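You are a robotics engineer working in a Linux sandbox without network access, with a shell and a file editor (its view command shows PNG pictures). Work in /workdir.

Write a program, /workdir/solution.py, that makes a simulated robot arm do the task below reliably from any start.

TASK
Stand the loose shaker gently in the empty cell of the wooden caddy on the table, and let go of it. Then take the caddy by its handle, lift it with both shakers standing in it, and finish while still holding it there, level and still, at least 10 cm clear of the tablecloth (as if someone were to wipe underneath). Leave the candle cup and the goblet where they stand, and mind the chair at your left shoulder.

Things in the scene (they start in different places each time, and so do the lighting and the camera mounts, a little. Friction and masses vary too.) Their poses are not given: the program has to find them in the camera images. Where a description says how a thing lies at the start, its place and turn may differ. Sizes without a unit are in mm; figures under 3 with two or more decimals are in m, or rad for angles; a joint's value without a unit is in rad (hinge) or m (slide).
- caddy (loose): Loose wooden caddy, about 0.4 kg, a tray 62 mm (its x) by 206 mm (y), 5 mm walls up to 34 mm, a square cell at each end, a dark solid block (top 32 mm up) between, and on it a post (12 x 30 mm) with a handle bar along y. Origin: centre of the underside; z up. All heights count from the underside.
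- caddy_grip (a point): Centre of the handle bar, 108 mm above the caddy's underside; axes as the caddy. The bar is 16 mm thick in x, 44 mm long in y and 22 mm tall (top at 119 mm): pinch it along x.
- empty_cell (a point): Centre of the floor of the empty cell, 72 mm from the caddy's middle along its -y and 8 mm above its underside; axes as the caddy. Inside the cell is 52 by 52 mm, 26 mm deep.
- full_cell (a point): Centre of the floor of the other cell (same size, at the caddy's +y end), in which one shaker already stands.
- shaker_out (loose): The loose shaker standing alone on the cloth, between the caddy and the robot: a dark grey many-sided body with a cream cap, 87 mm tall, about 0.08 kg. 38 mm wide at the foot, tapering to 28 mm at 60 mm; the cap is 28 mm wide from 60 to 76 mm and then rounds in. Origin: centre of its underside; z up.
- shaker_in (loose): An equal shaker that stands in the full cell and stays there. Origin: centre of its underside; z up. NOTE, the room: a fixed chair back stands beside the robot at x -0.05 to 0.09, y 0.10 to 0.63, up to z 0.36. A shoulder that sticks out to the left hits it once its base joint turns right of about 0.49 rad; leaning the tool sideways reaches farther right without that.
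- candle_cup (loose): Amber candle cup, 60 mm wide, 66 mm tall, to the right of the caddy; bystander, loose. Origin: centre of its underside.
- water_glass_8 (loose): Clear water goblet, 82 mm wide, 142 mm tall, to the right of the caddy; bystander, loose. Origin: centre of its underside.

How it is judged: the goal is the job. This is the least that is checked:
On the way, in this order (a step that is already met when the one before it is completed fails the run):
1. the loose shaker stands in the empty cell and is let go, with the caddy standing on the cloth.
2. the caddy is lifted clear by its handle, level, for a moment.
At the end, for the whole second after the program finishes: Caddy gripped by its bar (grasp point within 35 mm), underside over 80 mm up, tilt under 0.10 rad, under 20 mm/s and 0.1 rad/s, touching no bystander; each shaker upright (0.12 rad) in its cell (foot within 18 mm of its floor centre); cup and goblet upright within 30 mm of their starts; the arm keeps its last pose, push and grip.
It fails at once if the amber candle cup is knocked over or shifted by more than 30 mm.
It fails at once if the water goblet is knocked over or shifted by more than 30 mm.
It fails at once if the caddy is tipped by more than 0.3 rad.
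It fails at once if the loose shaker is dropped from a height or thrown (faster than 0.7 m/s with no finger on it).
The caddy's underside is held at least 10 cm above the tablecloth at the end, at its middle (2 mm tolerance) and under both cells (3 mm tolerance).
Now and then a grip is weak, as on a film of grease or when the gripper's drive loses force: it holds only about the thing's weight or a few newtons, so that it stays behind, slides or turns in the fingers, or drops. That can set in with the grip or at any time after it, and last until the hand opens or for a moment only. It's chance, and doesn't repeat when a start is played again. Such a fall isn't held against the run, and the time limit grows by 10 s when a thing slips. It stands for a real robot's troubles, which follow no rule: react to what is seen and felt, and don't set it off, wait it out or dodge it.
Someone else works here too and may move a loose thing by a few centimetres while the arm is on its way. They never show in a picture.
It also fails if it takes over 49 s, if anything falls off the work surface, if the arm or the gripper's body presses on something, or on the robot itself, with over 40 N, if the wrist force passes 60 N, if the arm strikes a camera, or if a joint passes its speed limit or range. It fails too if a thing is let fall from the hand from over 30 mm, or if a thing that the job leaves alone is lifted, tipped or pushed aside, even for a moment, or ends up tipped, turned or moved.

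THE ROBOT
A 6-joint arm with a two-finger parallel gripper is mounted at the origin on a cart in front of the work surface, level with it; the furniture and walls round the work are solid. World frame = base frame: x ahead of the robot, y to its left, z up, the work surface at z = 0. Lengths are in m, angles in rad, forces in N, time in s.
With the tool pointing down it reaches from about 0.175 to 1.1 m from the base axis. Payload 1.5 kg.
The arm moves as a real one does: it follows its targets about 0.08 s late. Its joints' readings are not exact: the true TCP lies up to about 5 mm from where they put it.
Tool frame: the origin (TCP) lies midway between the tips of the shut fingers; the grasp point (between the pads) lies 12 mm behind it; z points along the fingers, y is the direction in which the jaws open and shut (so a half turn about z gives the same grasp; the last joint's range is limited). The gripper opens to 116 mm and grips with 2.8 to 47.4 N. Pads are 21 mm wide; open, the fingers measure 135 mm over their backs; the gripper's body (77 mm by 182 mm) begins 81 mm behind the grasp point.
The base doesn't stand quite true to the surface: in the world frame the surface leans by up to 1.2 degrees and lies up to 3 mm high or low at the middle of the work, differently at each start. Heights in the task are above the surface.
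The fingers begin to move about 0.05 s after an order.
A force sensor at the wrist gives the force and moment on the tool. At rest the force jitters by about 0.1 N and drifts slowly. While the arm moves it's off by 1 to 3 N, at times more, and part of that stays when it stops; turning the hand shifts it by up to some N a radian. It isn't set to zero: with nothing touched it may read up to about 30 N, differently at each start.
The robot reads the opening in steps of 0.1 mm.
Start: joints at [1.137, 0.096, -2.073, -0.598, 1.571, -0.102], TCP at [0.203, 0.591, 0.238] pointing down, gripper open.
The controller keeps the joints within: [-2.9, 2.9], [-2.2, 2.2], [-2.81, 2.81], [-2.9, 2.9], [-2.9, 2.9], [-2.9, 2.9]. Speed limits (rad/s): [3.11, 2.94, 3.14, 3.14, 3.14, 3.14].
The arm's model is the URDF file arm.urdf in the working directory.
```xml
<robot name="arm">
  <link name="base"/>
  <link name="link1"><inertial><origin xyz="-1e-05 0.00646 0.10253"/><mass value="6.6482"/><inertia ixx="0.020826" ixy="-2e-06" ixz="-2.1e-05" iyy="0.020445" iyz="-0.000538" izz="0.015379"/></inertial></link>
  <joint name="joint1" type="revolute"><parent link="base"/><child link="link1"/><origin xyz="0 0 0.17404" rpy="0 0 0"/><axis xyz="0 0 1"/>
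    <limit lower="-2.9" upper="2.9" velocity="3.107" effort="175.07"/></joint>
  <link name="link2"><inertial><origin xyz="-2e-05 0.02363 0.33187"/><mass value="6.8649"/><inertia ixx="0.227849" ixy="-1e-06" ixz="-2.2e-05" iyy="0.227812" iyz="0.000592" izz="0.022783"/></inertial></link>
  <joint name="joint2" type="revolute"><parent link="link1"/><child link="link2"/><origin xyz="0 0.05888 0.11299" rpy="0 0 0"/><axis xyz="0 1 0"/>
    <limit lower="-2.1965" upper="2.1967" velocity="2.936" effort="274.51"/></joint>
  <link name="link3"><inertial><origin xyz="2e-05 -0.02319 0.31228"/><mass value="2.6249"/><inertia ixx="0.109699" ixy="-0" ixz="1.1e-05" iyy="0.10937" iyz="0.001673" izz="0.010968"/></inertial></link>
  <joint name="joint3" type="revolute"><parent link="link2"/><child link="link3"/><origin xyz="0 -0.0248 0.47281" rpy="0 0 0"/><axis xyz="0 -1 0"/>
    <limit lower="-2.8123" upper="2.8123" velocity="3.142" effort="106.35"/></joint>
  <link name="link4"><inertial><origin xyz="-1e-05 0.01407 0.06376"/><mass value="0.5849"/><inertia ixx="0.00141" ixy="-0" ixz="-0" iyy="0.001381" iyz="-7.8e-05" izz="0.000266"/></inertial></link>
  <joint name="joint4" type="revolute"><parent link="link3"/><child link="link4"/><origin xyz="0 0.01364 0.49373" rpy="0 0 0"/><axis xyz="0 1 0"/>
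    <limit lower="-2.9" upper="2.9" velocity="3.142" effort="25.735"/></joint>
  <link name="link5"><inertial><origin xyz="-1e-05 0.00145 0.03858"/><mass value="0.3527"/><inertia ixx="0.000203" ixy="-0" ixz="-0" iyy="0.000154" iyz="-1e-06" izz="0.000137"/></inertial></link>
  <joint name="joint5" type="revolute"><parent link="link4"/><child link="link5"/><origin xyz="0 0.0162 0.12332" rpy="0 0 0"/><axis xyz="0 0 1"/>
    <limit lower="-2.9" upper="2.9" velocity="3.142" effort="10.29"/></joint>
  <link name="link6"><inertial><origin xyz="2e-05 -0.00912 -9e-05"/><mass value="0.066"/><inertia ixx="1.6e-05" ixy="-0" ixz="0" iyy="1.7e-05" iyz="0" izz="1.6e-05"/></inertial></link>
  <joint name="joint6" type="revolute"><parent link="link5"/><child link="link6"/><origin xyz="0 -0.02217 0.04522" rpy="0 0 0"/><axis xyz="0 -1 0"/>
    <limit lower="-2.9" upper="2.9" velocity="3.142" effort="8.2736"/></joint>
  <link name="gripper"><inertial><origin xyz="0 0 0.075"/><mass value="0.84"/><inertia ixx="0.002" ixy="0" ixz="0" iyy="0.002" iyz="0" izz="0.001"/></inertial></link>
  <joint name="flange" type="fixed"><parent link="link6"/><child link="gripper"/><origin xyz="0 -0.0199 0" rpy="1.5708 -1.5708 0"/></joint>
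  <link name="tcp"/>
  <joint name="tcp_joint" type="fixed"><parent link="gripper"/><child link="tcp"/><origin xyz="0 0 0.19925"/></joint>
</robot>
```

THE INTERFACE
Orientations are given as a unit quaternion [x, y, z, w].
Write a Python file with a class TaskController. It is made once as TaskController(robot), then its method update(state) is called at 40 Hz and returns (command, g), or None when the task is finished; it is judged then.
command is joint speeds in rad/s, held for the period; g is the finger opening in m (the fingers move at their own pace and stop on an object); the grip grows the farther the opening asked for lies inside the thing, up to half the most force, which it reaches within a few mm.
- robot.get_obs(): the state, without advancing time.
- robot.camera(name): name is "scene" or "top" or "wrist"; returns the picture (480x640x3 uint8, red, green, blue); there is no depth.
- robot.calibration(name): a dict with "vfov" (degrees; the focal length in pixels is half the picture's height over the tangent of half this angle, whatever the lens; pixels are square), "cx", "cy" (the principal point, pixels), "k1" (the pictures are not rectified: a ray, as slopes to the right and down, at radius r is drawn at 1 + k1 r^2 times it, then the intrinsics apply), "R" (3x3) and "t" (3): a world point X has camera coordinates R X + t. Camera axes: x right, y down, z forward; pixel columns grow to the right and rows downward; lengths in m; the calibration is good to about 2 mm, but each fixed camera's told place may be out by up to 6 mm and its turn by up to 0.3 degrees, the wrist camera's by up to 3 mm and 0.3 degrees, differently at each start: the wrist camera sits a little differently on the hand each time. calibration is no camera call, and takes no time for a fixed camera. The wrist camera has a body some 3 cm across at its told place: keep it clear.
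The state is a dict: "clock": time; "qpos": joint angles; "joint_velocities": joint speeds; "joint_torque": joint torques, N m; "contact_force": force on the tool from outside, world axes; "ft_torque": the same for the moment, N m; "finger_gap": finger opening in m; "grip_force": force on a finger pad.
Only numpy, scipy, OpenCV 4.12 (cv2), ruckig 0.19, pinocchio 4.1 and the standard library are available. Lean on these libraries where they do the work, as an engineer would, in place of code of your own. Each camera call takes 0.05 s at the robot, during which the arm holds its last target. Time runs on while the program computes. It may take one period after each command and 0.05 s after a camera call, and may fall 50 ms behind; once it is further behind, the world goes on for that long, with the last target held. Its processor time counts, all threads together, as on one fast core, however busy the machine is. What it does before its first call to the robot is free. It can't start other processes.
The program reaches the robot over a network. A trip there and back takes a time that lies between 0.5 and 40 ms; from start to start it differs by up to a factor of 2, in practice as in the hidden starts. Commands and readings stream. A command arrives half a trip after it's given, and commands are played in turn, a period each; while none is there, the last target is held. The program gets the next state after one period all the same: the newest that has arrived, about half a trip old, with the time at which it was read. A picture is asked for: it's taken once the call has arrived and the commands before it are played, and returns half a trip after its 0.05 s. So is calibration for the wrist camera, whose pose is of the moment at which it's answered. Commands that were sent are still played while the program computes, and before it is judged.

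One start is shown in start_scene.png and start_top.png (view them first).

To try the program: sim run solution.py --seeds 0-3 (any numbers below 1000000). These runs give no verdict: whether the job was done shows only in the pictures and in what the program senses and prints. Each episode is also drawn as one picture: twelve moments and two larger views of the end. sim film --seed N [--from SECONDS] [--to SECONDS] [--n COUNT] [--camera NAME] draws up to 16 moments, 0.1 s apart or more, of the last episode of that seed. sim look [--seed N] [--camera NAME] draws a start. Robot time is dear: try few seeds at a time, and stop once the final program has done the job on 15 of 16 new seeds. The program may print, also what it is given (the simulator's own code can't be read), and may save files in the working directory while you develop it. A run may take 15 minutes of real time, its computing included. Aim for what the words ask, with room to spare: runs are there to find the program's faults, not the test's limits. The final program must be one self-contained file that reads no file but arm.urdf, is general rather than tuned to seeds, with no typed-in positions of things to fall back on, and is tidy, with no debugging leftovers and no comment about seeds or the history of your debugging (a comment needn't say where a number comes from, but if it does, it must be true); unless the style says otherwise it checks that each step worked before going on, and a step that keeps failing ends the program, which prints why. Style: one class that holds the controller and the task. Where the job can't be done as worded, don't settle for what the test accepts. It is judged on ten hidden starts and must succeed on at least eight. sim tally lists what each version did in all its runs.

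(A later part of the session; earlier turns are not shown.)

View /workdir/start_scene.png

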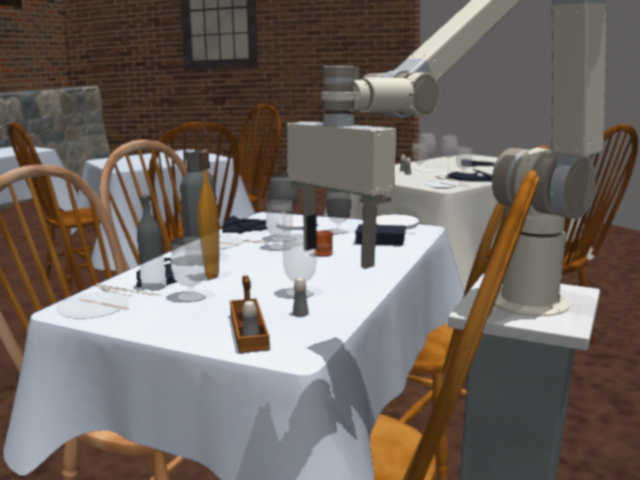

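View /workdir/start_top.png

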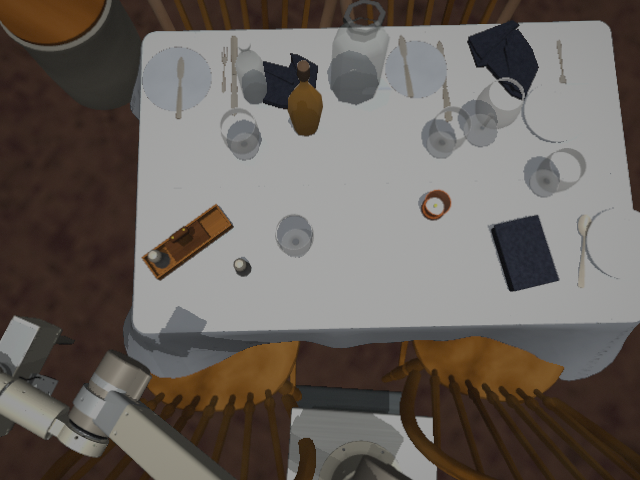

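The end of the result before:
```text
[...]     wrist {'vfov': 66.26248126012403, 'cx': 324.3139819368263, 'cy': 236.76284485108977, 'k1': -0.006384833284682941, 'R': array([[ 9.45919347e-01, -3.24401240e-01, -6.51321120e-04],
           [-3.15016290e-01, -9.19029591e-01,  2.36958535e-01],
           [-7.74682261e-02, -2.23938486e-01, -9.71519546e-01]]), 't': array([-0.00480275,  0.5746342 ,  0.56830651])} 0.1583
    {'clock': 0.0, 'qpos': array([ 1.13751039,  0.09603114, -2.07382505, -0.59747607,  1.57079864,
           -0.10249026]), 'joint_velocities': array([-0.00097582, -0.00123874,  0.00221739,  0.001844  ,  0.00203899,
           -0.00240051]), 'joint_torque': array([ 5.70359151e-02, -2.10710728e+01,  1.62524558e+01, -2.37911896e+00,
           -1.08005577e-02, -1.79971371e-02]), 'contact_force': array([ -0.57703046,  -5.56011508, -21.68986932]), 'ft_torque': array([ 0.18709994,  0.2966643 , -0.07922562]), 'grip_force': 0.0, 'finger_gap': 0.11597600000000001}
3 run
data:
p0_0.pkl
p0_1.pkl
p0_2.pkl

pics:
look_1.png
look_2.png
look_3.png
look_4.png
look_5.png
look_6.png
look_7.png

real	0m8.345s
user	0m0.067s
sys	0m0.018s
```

```bash
cd /workdir; cat > kin.py <<'E'
import numpy as np, pinocchio as pin, pickle
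np.set_printoptions(precision=4,suppress=True,linewidth=160)
m=pin.buildModelFromUrdf('arm.urdf'); D=m.createData(); fid=m.getFrameId('tcp')
def fk(q):
    pin.framesForwardKinematics(m,D,np.array(q,float)); return D.oMf[fid].copy()
def ray(c,u,v):
    f=240/np.tan(np.radians(c['vfov'])/2)
    d=np.array([(u-c['cx'])/f,(v-c['cy'])/f]);x=d.copy()
    for _ in range(8): x=d/(1+c['k1']*x@x)
    return -c['R'].T@c['t'], c['R'].T@np.r_[x,1]
def onz(c,u,v,z=0):
    o,d=ray(c,u,v); return o+d*(z-o[2])/d[2]
E
python3 -c "
from kin import *
for k in range(3):
    d=pickle.load(open(f'data/p0_{k}.pkl','rb'))
    T=fk(d['st']['qpos']); 
    if k==0:
        print(T)
        for i in range(1,7): print(D.oMi[i].translation)
    for n in ['top','scene','wrist']:
        c=d[n][1]; print(n,-c['R'].T@c['t'])
    c=d['wrist'][1]; C=pin.SE3(c['R'].T,-c['R'].T@c['t']); print(T.inverse()*C)
c=pickle.load(open('data/p0_0.pkl','rb'))['top'][1]
for n,p in dict(caddy=(195,242),sh=(220,276),tl=(135,42),bl=(137,345),br=(640,300),gl=(243,153),oil=(303,130),cup=(336,203),book=(530,245)).items(): print(n,onz(c,*p))
"
```

```text
  R =
    0.324799     0.945783 -0.000670532
    0.945782    -0.324799  -0.00143527
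 -0.00157524 -0.000168003    -0.999999
  p =  0.20282 0.590676 0.237677

[0.    0.    0.174]
[-0.0534  0.0247  0.287 ]
[-0.0119  0.0555  0.7577]
[0.1469 0.4313 0.4793]
[0.184  0.55   0.4791]
[0.203  0.591  0.4568]
top [0.2661 0.0975 1.4034]
scene [-0.1941  1.3379  0.5115]
wrist [0.2296 0.6538 0.416 ]
  R =
 0.000421507    -0.971892    -0.235428
           1   0.00052329 -0.000369853
 0.000482654    -0.235428     0.971892
  p =  0.0681278 0.00478004  -0.178384

top [0.3076 0.126  1.3799]
scene [-0.1633  1.3641  0.5018]
wrist [0.2296 0.6538 0.416 ]
  R =
  0.00042531    -0.971891    -0.235431
           1  0.000524958 -0.000360581
 0.000474037    -0.235431     0.971891
  p =  0.0681286 0.00477151  -0.178385

top [0.2855 0.1198 1.3835]
scene [-0.1875  1.3396  0.5057]
wrist [0.2296 0.6538 0.416 ]
  R =
 0.000413137    -0.971889    -0.235441
           1  0.000513943 -0.000366794
 0.000477486     -0.23544     0.971889
  p =   0.068126 0.00476985  -0.178377

caddy [0.5277 0.4073 0.    ]
sh [0.446  0.3487 0.    ]
tl [1.0371 0.5596 0.    ]
bl [0.2959 0.5354 0.    ]
br [ 0.3635 -0.5939  0.    ]
gl [0.7408 0.2939 0.    ]
oil [0.7936 0.1486 0.    ]
cup [0.61   0.0753 0.    ]
book [ 0.4953 -0.3656  0.    ]
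```

```bash
cd /workdir; mkdir -p looks; time (for s in $(seq 0 47); do p=$(sim look --seed $s --camera top | awk '{print $2}'); mv $p looks/top_$s.png; done); ls looks | wc -l
```

```text
48

real	3m57.734s
user	0m3.022s
sys	0m1.221s
```

```bash
cd /workdir; cat > dist.py <<'E'
from kin import *
import cv2
d=pickle.load(open('data/p0_0.pkl','rb')); ref,c=d['top']
ref=cv2.cvtColor(ref,cv2.COLOR_RGB2BGR)
sift=cv2.SIFT_create(contrastThreshold=0.01)
g0=cv2.cvtColor(ref,cv2.COLOR_BGR2GRAY)
k0,d0=sift.detectAndCompute(g0,None)
f=240/np.tan(np.radians(c['vfov'])/2)
# bird view
X,Y=np.meshgrid(np.linspace(.9,.25,325),np.linspace(.62,-.18,400),indexing='ij')
P=np.stack([X,Y,0*X+.02],-1)@c['R'].T+c['t']; s=P[...,:2]/P[...,2:]; s=s*(1+c['k1']*(s**2).sum(-1,keepdims=True))*f+[c['cx'],c['cy']]
outs=[]
for i in range(48):
    im=cv2.imread(f'looks/top_{i}.png'); k1,d1=sift.detectAndCompute(cv2.cvtColor(im,cv2.COLOR_BGR2GRAY),None)
    ms=[a for a,b in cv2.BFMatcher().knnMatch(d0,d1,k=2) if a.distance<.75*b.distance and k0[a.queryIdx].pt[1]<345 and k0[a.queryIdx].pt[0]>120]
    A,inl=cv2.estimateAffinePartial2D(np.float32([k0[a.queryIdx].pt for a in ms]),np.float32([k1[a.trainIdx].pt for a in ms]),ransacReprojThreshold=3)
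    u=(s@A[:,:2].T+A[:,2]).astype(np.float32)
    b=cv2.remap(im,u[...,0],u[...,1],cv2.INTER_LINEAR)
    hsv=cv2.cvtColor(b,cv2.COLOR_BGR2HSV); mk=((hsv[...,1]>110)&(hsv[...,0]<25)).astype(np.uint8); mk[:60]=0; mk[290:]=0
    cs=cv2.findContours(mk,0,2)[0]; cs=[x for x in cs if x[:,0,0].min()>20]; r=cv2.minAreaRect(max(cs,key=cv2.contourArea))
    a=np.radians(r[2] if r[1][0]>r[1][1] else r[2]-90); ctr=np.array([.9-r[0][1]*.002,.62-r[0][0]*.002]); e=np.array([-np.sin(a),-np.cos(a)])
    cell=ctr+.072*e
    gm=((hsv[...,2]<90)&(hsv[...,1]<70)).astype(np.uint8); gm[:150]=0; gm[285:]=0; gm[:,300:]=0; gm[:,:60]=0
    gm[cv2.dilate(mk,np.ones((15,15)))>0]=0
    n,l,st,ce=cv2.connectedComponentsWithStats(gm); j=1+st[1:,4].argmax(); sh=np.array([.9-ce[j][1]*.002,.62-ce[j][0]*.002])
    def lean(p,q1=.51): 
        lat=-np.sin(q1)*p[0]+np.cos(q1)*p[1]; return np.degrees(np.arcsin(np.clip((.0639-lat)/.229,-1,1)))
    print(i,inl.sum(),ctr,'yaw %.0f'%-np.degrees(a),cell,sh,'lean sh %.0f cell %.0f bar %.0f'%(lean(sh),lean(cell),lean(ctr)))
    cv2.putText(b,str(i),(5,20),0,.7,(255,255,255),2); outs.append(b)
for k in range(2): cv2.imwrite(f'm{k}.png',np.vstack([np.hstack(outs[24*k+6*r:24*k+6*r+6]) for r in range(4)]))
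E
python3 dist.py
```

View /workdir/m0.png

View /workdir/m1.png

```text
0 83 [0.5341 0.4141] yaw 7 [0.543  0.3427] [0.4537 0.3432] lean sh -4 cell 8 bar -9
1 39 [0.5244 0.3872] yaw 45 [0.5749 0.3358] [0.4585 0.2307] lean sh 22 cell 13 bar -5
2 667 [0.6009 0.2925] yaw 12 [0.6164 0.2221] [0.4854 0.1895] lean sh 36 cell 48 bar 26
3 56 [0.5137 0.3819] yaw 52 [0.5705 0.3377] [0.4087 0.2921] lean sh 2 cell 12 bar -5
4 61 [0.5141 0.4233] yaw -5 [0.5082 0.3516] [0.4171 0.2694] lean sh 8 cell 1 bar -14
5 43 [0.6413 0.2885] yaw 27 [0.6742 0.2244] [0.4715 0.2532] lean sh 19 cell 59 bar 33
6 42 [0.4678 0.3412] yaw 27 [0.5007 0.2771] [0.4196 0.1398] lean sh 40 cell 17 bar -1
7 50 [0.4856 0.4147] yaw 4 [0.4901 0.3429] [0.4165 0.2564] lean sh 11 cell 1 bar -15
8 52 [0.4519 0.3907] yaw 58 [0.5131 0.3528] [0.4128 0.2513] lean sh 12 cell 2 bar -14
9 57 [0.4538 0.4453] yaw 71 [0.5219 0.4219] [0.4847 0.3144] lean sh 7 cell -12 bar -27
10 31 [0.4856 0.2527] yaw -6 [0.4784 0.1811] [0.3561 0.254 ] lean sh 4 cell 37 bar 21
11 49 [0.4855 0.4117] yaw -9 [0.474  0.3406] [0.5196 0.2139] lean sh 35 cell -0 bar -15
12 40 [0.5725 0.3885] yaw 12 [0.5878 0.3181] [0.5405 0.232 ] lean sh 33 cell 19 bar 1
13 37 [0.581  0.3822] yaw 30 [0.6174 0.3201] [0.5386 0.2056] lean sh 40 cell 22 bar 3
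14 32 [0.5034 0.4246] yaw 59 [0.5651 0.3875] [0.502  0.2396] lean sh 26 cell 0 bar -15
15 30 [0.5406 0.3802] yaw 29 [0.5755 0.3173] [0.471  0.2843] lean sh 12 cell 17 bar -1
16 56 [0.5319 0.3763] yaw 9 [0.5433 0.3052] [0.4275 0.3173] lean sh -1 cell 16 bar -1
17 49 [0.4839 0.3667] yaw 33 [0.5234 0.3065] [0.485  0.1953] lean sh 35 cell 13 bar -5
18 66 [0.5415 0.3803] yaw 19 [0.5649 0.3122] [0.5148 0.0474] lean sh 90 cell 17 bar -1
19 41 [0.5455 0.4219] yaw 28 [0.5795 0.3584] [0.4321 0.3189] lean sh -1 cell 9 bar -10
20 13 [0.5239 0.291 ] yaw 32 [0.562 0.23 ] [0.4794 0.0377] lean sh 90 cell 37 bar 17
21 30 [0.5475 0.347 ] yaw -5 [0.5407 0.2753] [0.4045 0.2151] lean sh 19 cell 22 bar 7
22 56 [0.5387 0.3373] yaw 33 [0.5776 0.2767] [0.4568 0.287 ] lean sh 9 cell 27 bar 8
23 55 [0.4787 0.3922] yaw 32 [0.517  0.3313] [0.4076 0.3709] lean sh -15 cell 7 bar -11
24 57 [0.5255 0.3897] yaw 60 [0.5881 0.3541] [0.3569 0.2475] lean sh 6 cell 11 bar -5
25 35 [0.4536 0.4174] yaw 24 [0.4831 0.3517] [0.4124 0.2591] lean sh 10 cell -2 bar -20
26 45 [0.5886 0.2968] yaw 33 [0.6282 0.2366] [0.4349 0.1788] lean sh 32 cell 46 bar 24
27 40 [0.4279 0.3574] yaw 55 [0.4869 0.3162] [0.4143 0.2195] lean sh 19 cell 6 bar -10
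28 29 [0.5416 0.3962] yaw 7 [0.5508 0.3248] [0.4637 0.2931] lean sh 9 cell 12 bar -4
29 50 [0.4089 0.4033] yaw 18 [0.4317 0.335 ] [0.4956 0.268 ] lean sh 18 cell -4 bar -23
30 22 [0.436  0.3473] yaw 48 [0.4896 0.2993] [0.3702 0.2737] lean sh 1 cell 11 bar -7
31 38 [0.6495 0.2275] yaw 45 [0.7004 0.1766] [0.4387 0.1657] lean sh 36 cell 90 bar 53
32 41 [0.5038 0.4021] yaw 21 [0.5299 0.3351] [0.3772 0.2281] lean sh 12 cell 8 bar -10
33 23 [0.5098 0.3858] yaw 46 [0.5617 0.3359] [0.4672 0.2171] lean sh 27 cell 11 bar -6
34 45 [0.5203 0.4129] yaw 42 [0.5681 0.3591] [0.4269 0.3038] lean sh 2 cell 7 bar -11
35 66 [0.5931 0.2769] yaw 61 [0.656  0.2419] [0.5345 0.2001] lean sh 41 cell 49 bar 29
36 34 [0.4254 0.3404] yaw 17 [0.4464 0.2715] [0.4628 0.1844] lean sh 34 cell 11 bar -6
37 71 [0.471  0.2826] yaw 56 [0.5306 0.2421] [0.4703 0.1363] lean sh 50 cell 29 bar 12
38 47 [0.4526 0.4174] yaw 59 [0.5145 0.3806] [0.4158 0.3143] lean sh -2 cell -4 bar -20
39 43 [0.503  0.3797] yaw 38 [0.5476 0.3232] [0.3946 0.3365] lean sh -9 cell 12 bar -6
40 51 [0.5394 0.3353] yaw -2 [0.5363 0.2634] [0.3968 0.2593] lean sh 8 cell 25 bar 9
41 56 [0.4577 0.3641] yaw 65 [0.5227 0.3332] [0.4881 0.1936] lean sh 36 cell 7 bar -8
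42 35 [0.5216 0.4421] yaw 66 [0.5871 0.4123] [0.4988 0.2231] lean sh 29 cell -2 bar -17
43 47 [0.5243 0.3234] yaw 59 [0.586  0.2864] [0.5147 0.1527] lean sh 53 cell 26 bar 9
44 43 [0.5275 0.3435] yaw 45 [0.5784 0.2926] [0.5037 0.2021] lean sh 36 cell 23 bar 5
45 59 [0.5684 0.2962] yaw 27 [0.6006 0.2318] [0.3803 0.2533] lean sh 7 cell 43 bar 21
46 28 [0.5211 0.4362] yaw 62 [0.5848 0.4025] [0.4098 0.3351] lean sh -7 cell -0 bar -16
47 52 [0.5513 0.3867] yaw 23 [0.5795 0.3205] [0.4558 0.2539] lean sh 16 cell 17 bar -1
```

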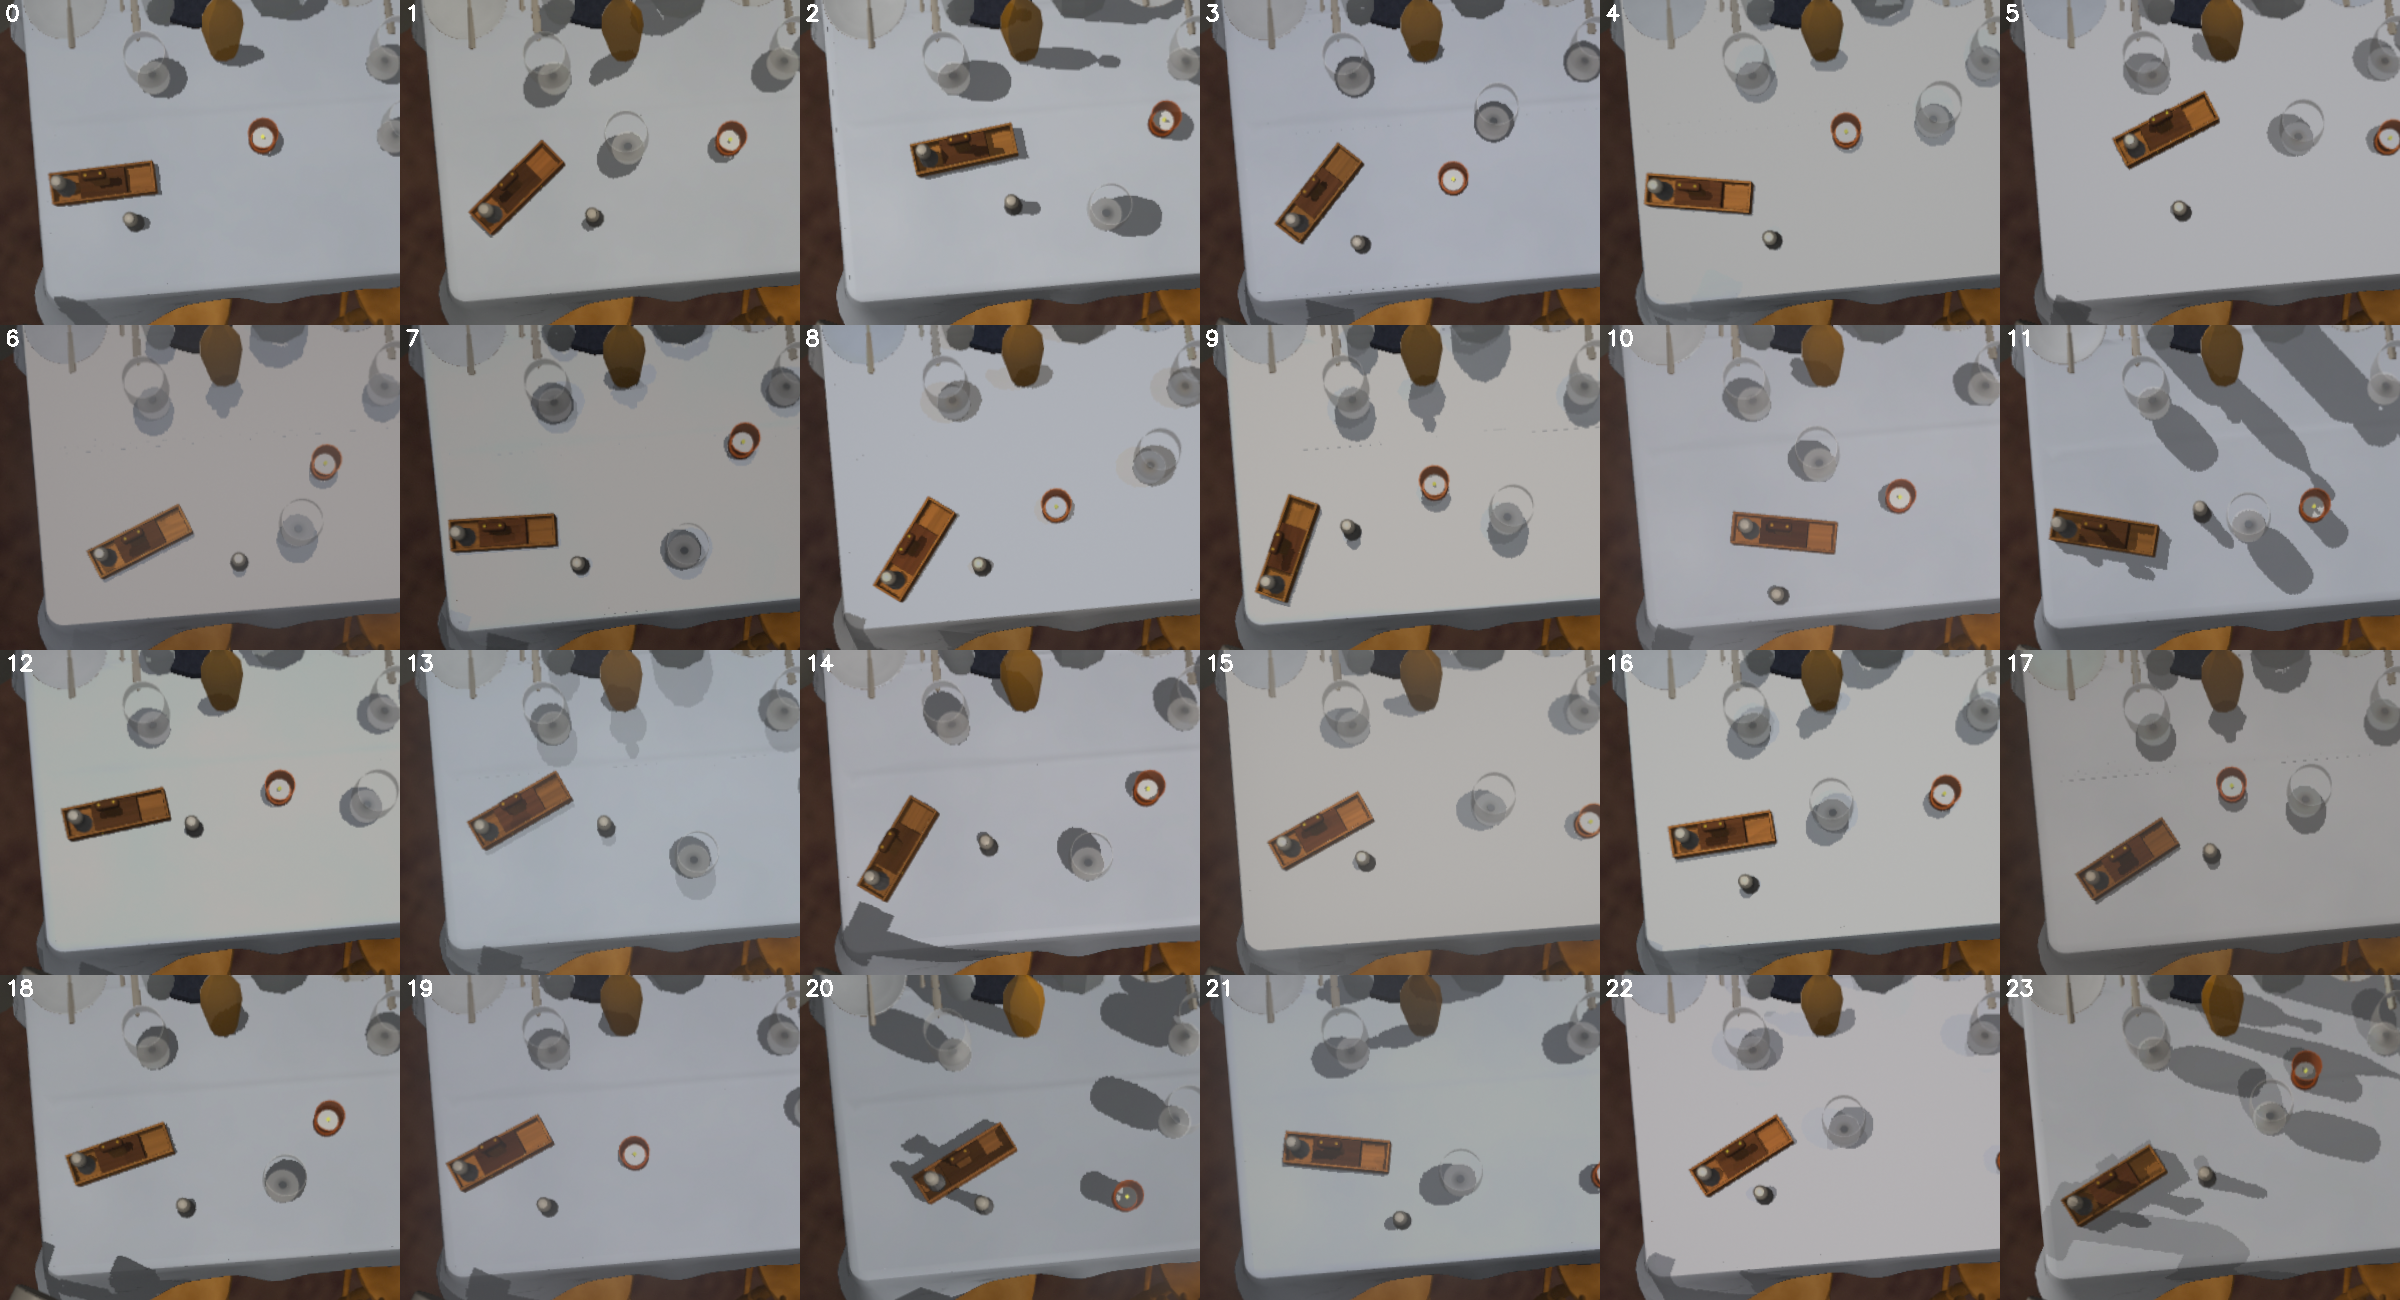

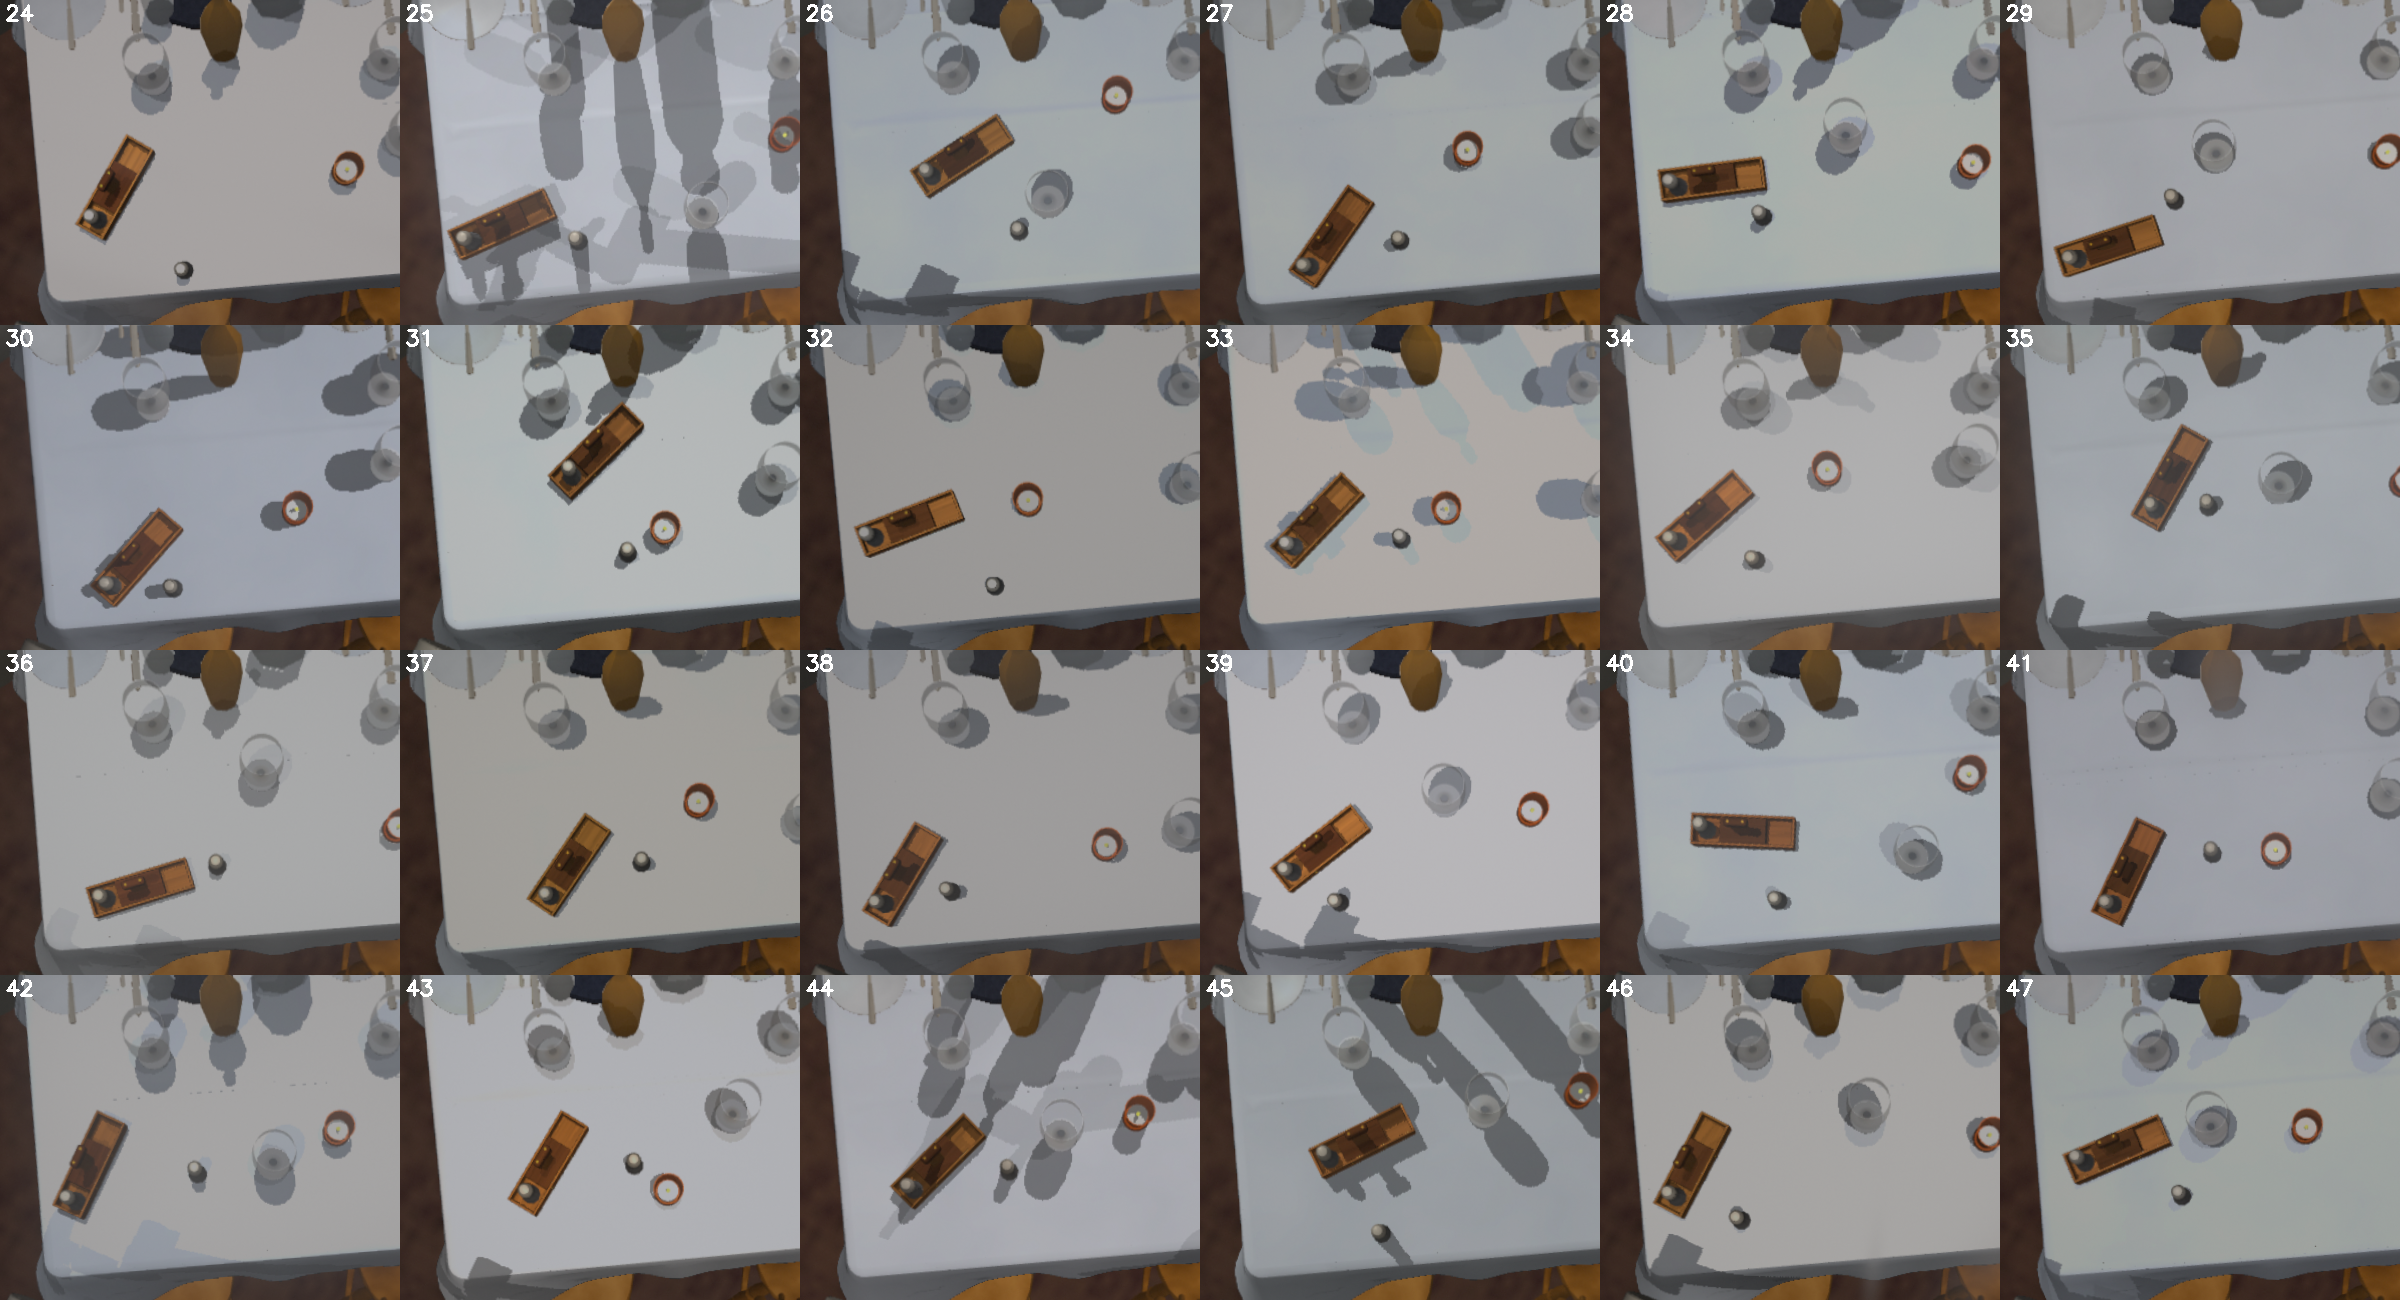

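```bash
cd /workdir; python3 -c "
import cv2,numpy as np
o=[]
for i in [2,10,20,23,25,26,31,44,33]:
    im=cv2.imread(f'looks/top_{i}.png')[100:330,120:440]
    o.append(cv2.resize(im,None,fx=2.2,fy=2.2,interpolation=cv2.INTER_CUBIC))
cv2.imwrite('m.png',np.vstack([np.hstack(o[k:k+3]) for k in (0,3,6)]))
a=cv2.imread('start_scene.png')[40:300,260:640]; b=cv2.imread('pics/look_7.png')
cv2.imwrite('m1.png',np.hstack([cv2.resize(a,None,fx=960/260,fy=960/260,interpolation=cv2.INTER_CUBIC)[:960],cv2.resize(b[240:,100:540],None,fx=2,fy=4)]))
"
```

View /workdir/m.png

View /workdir/m1.png

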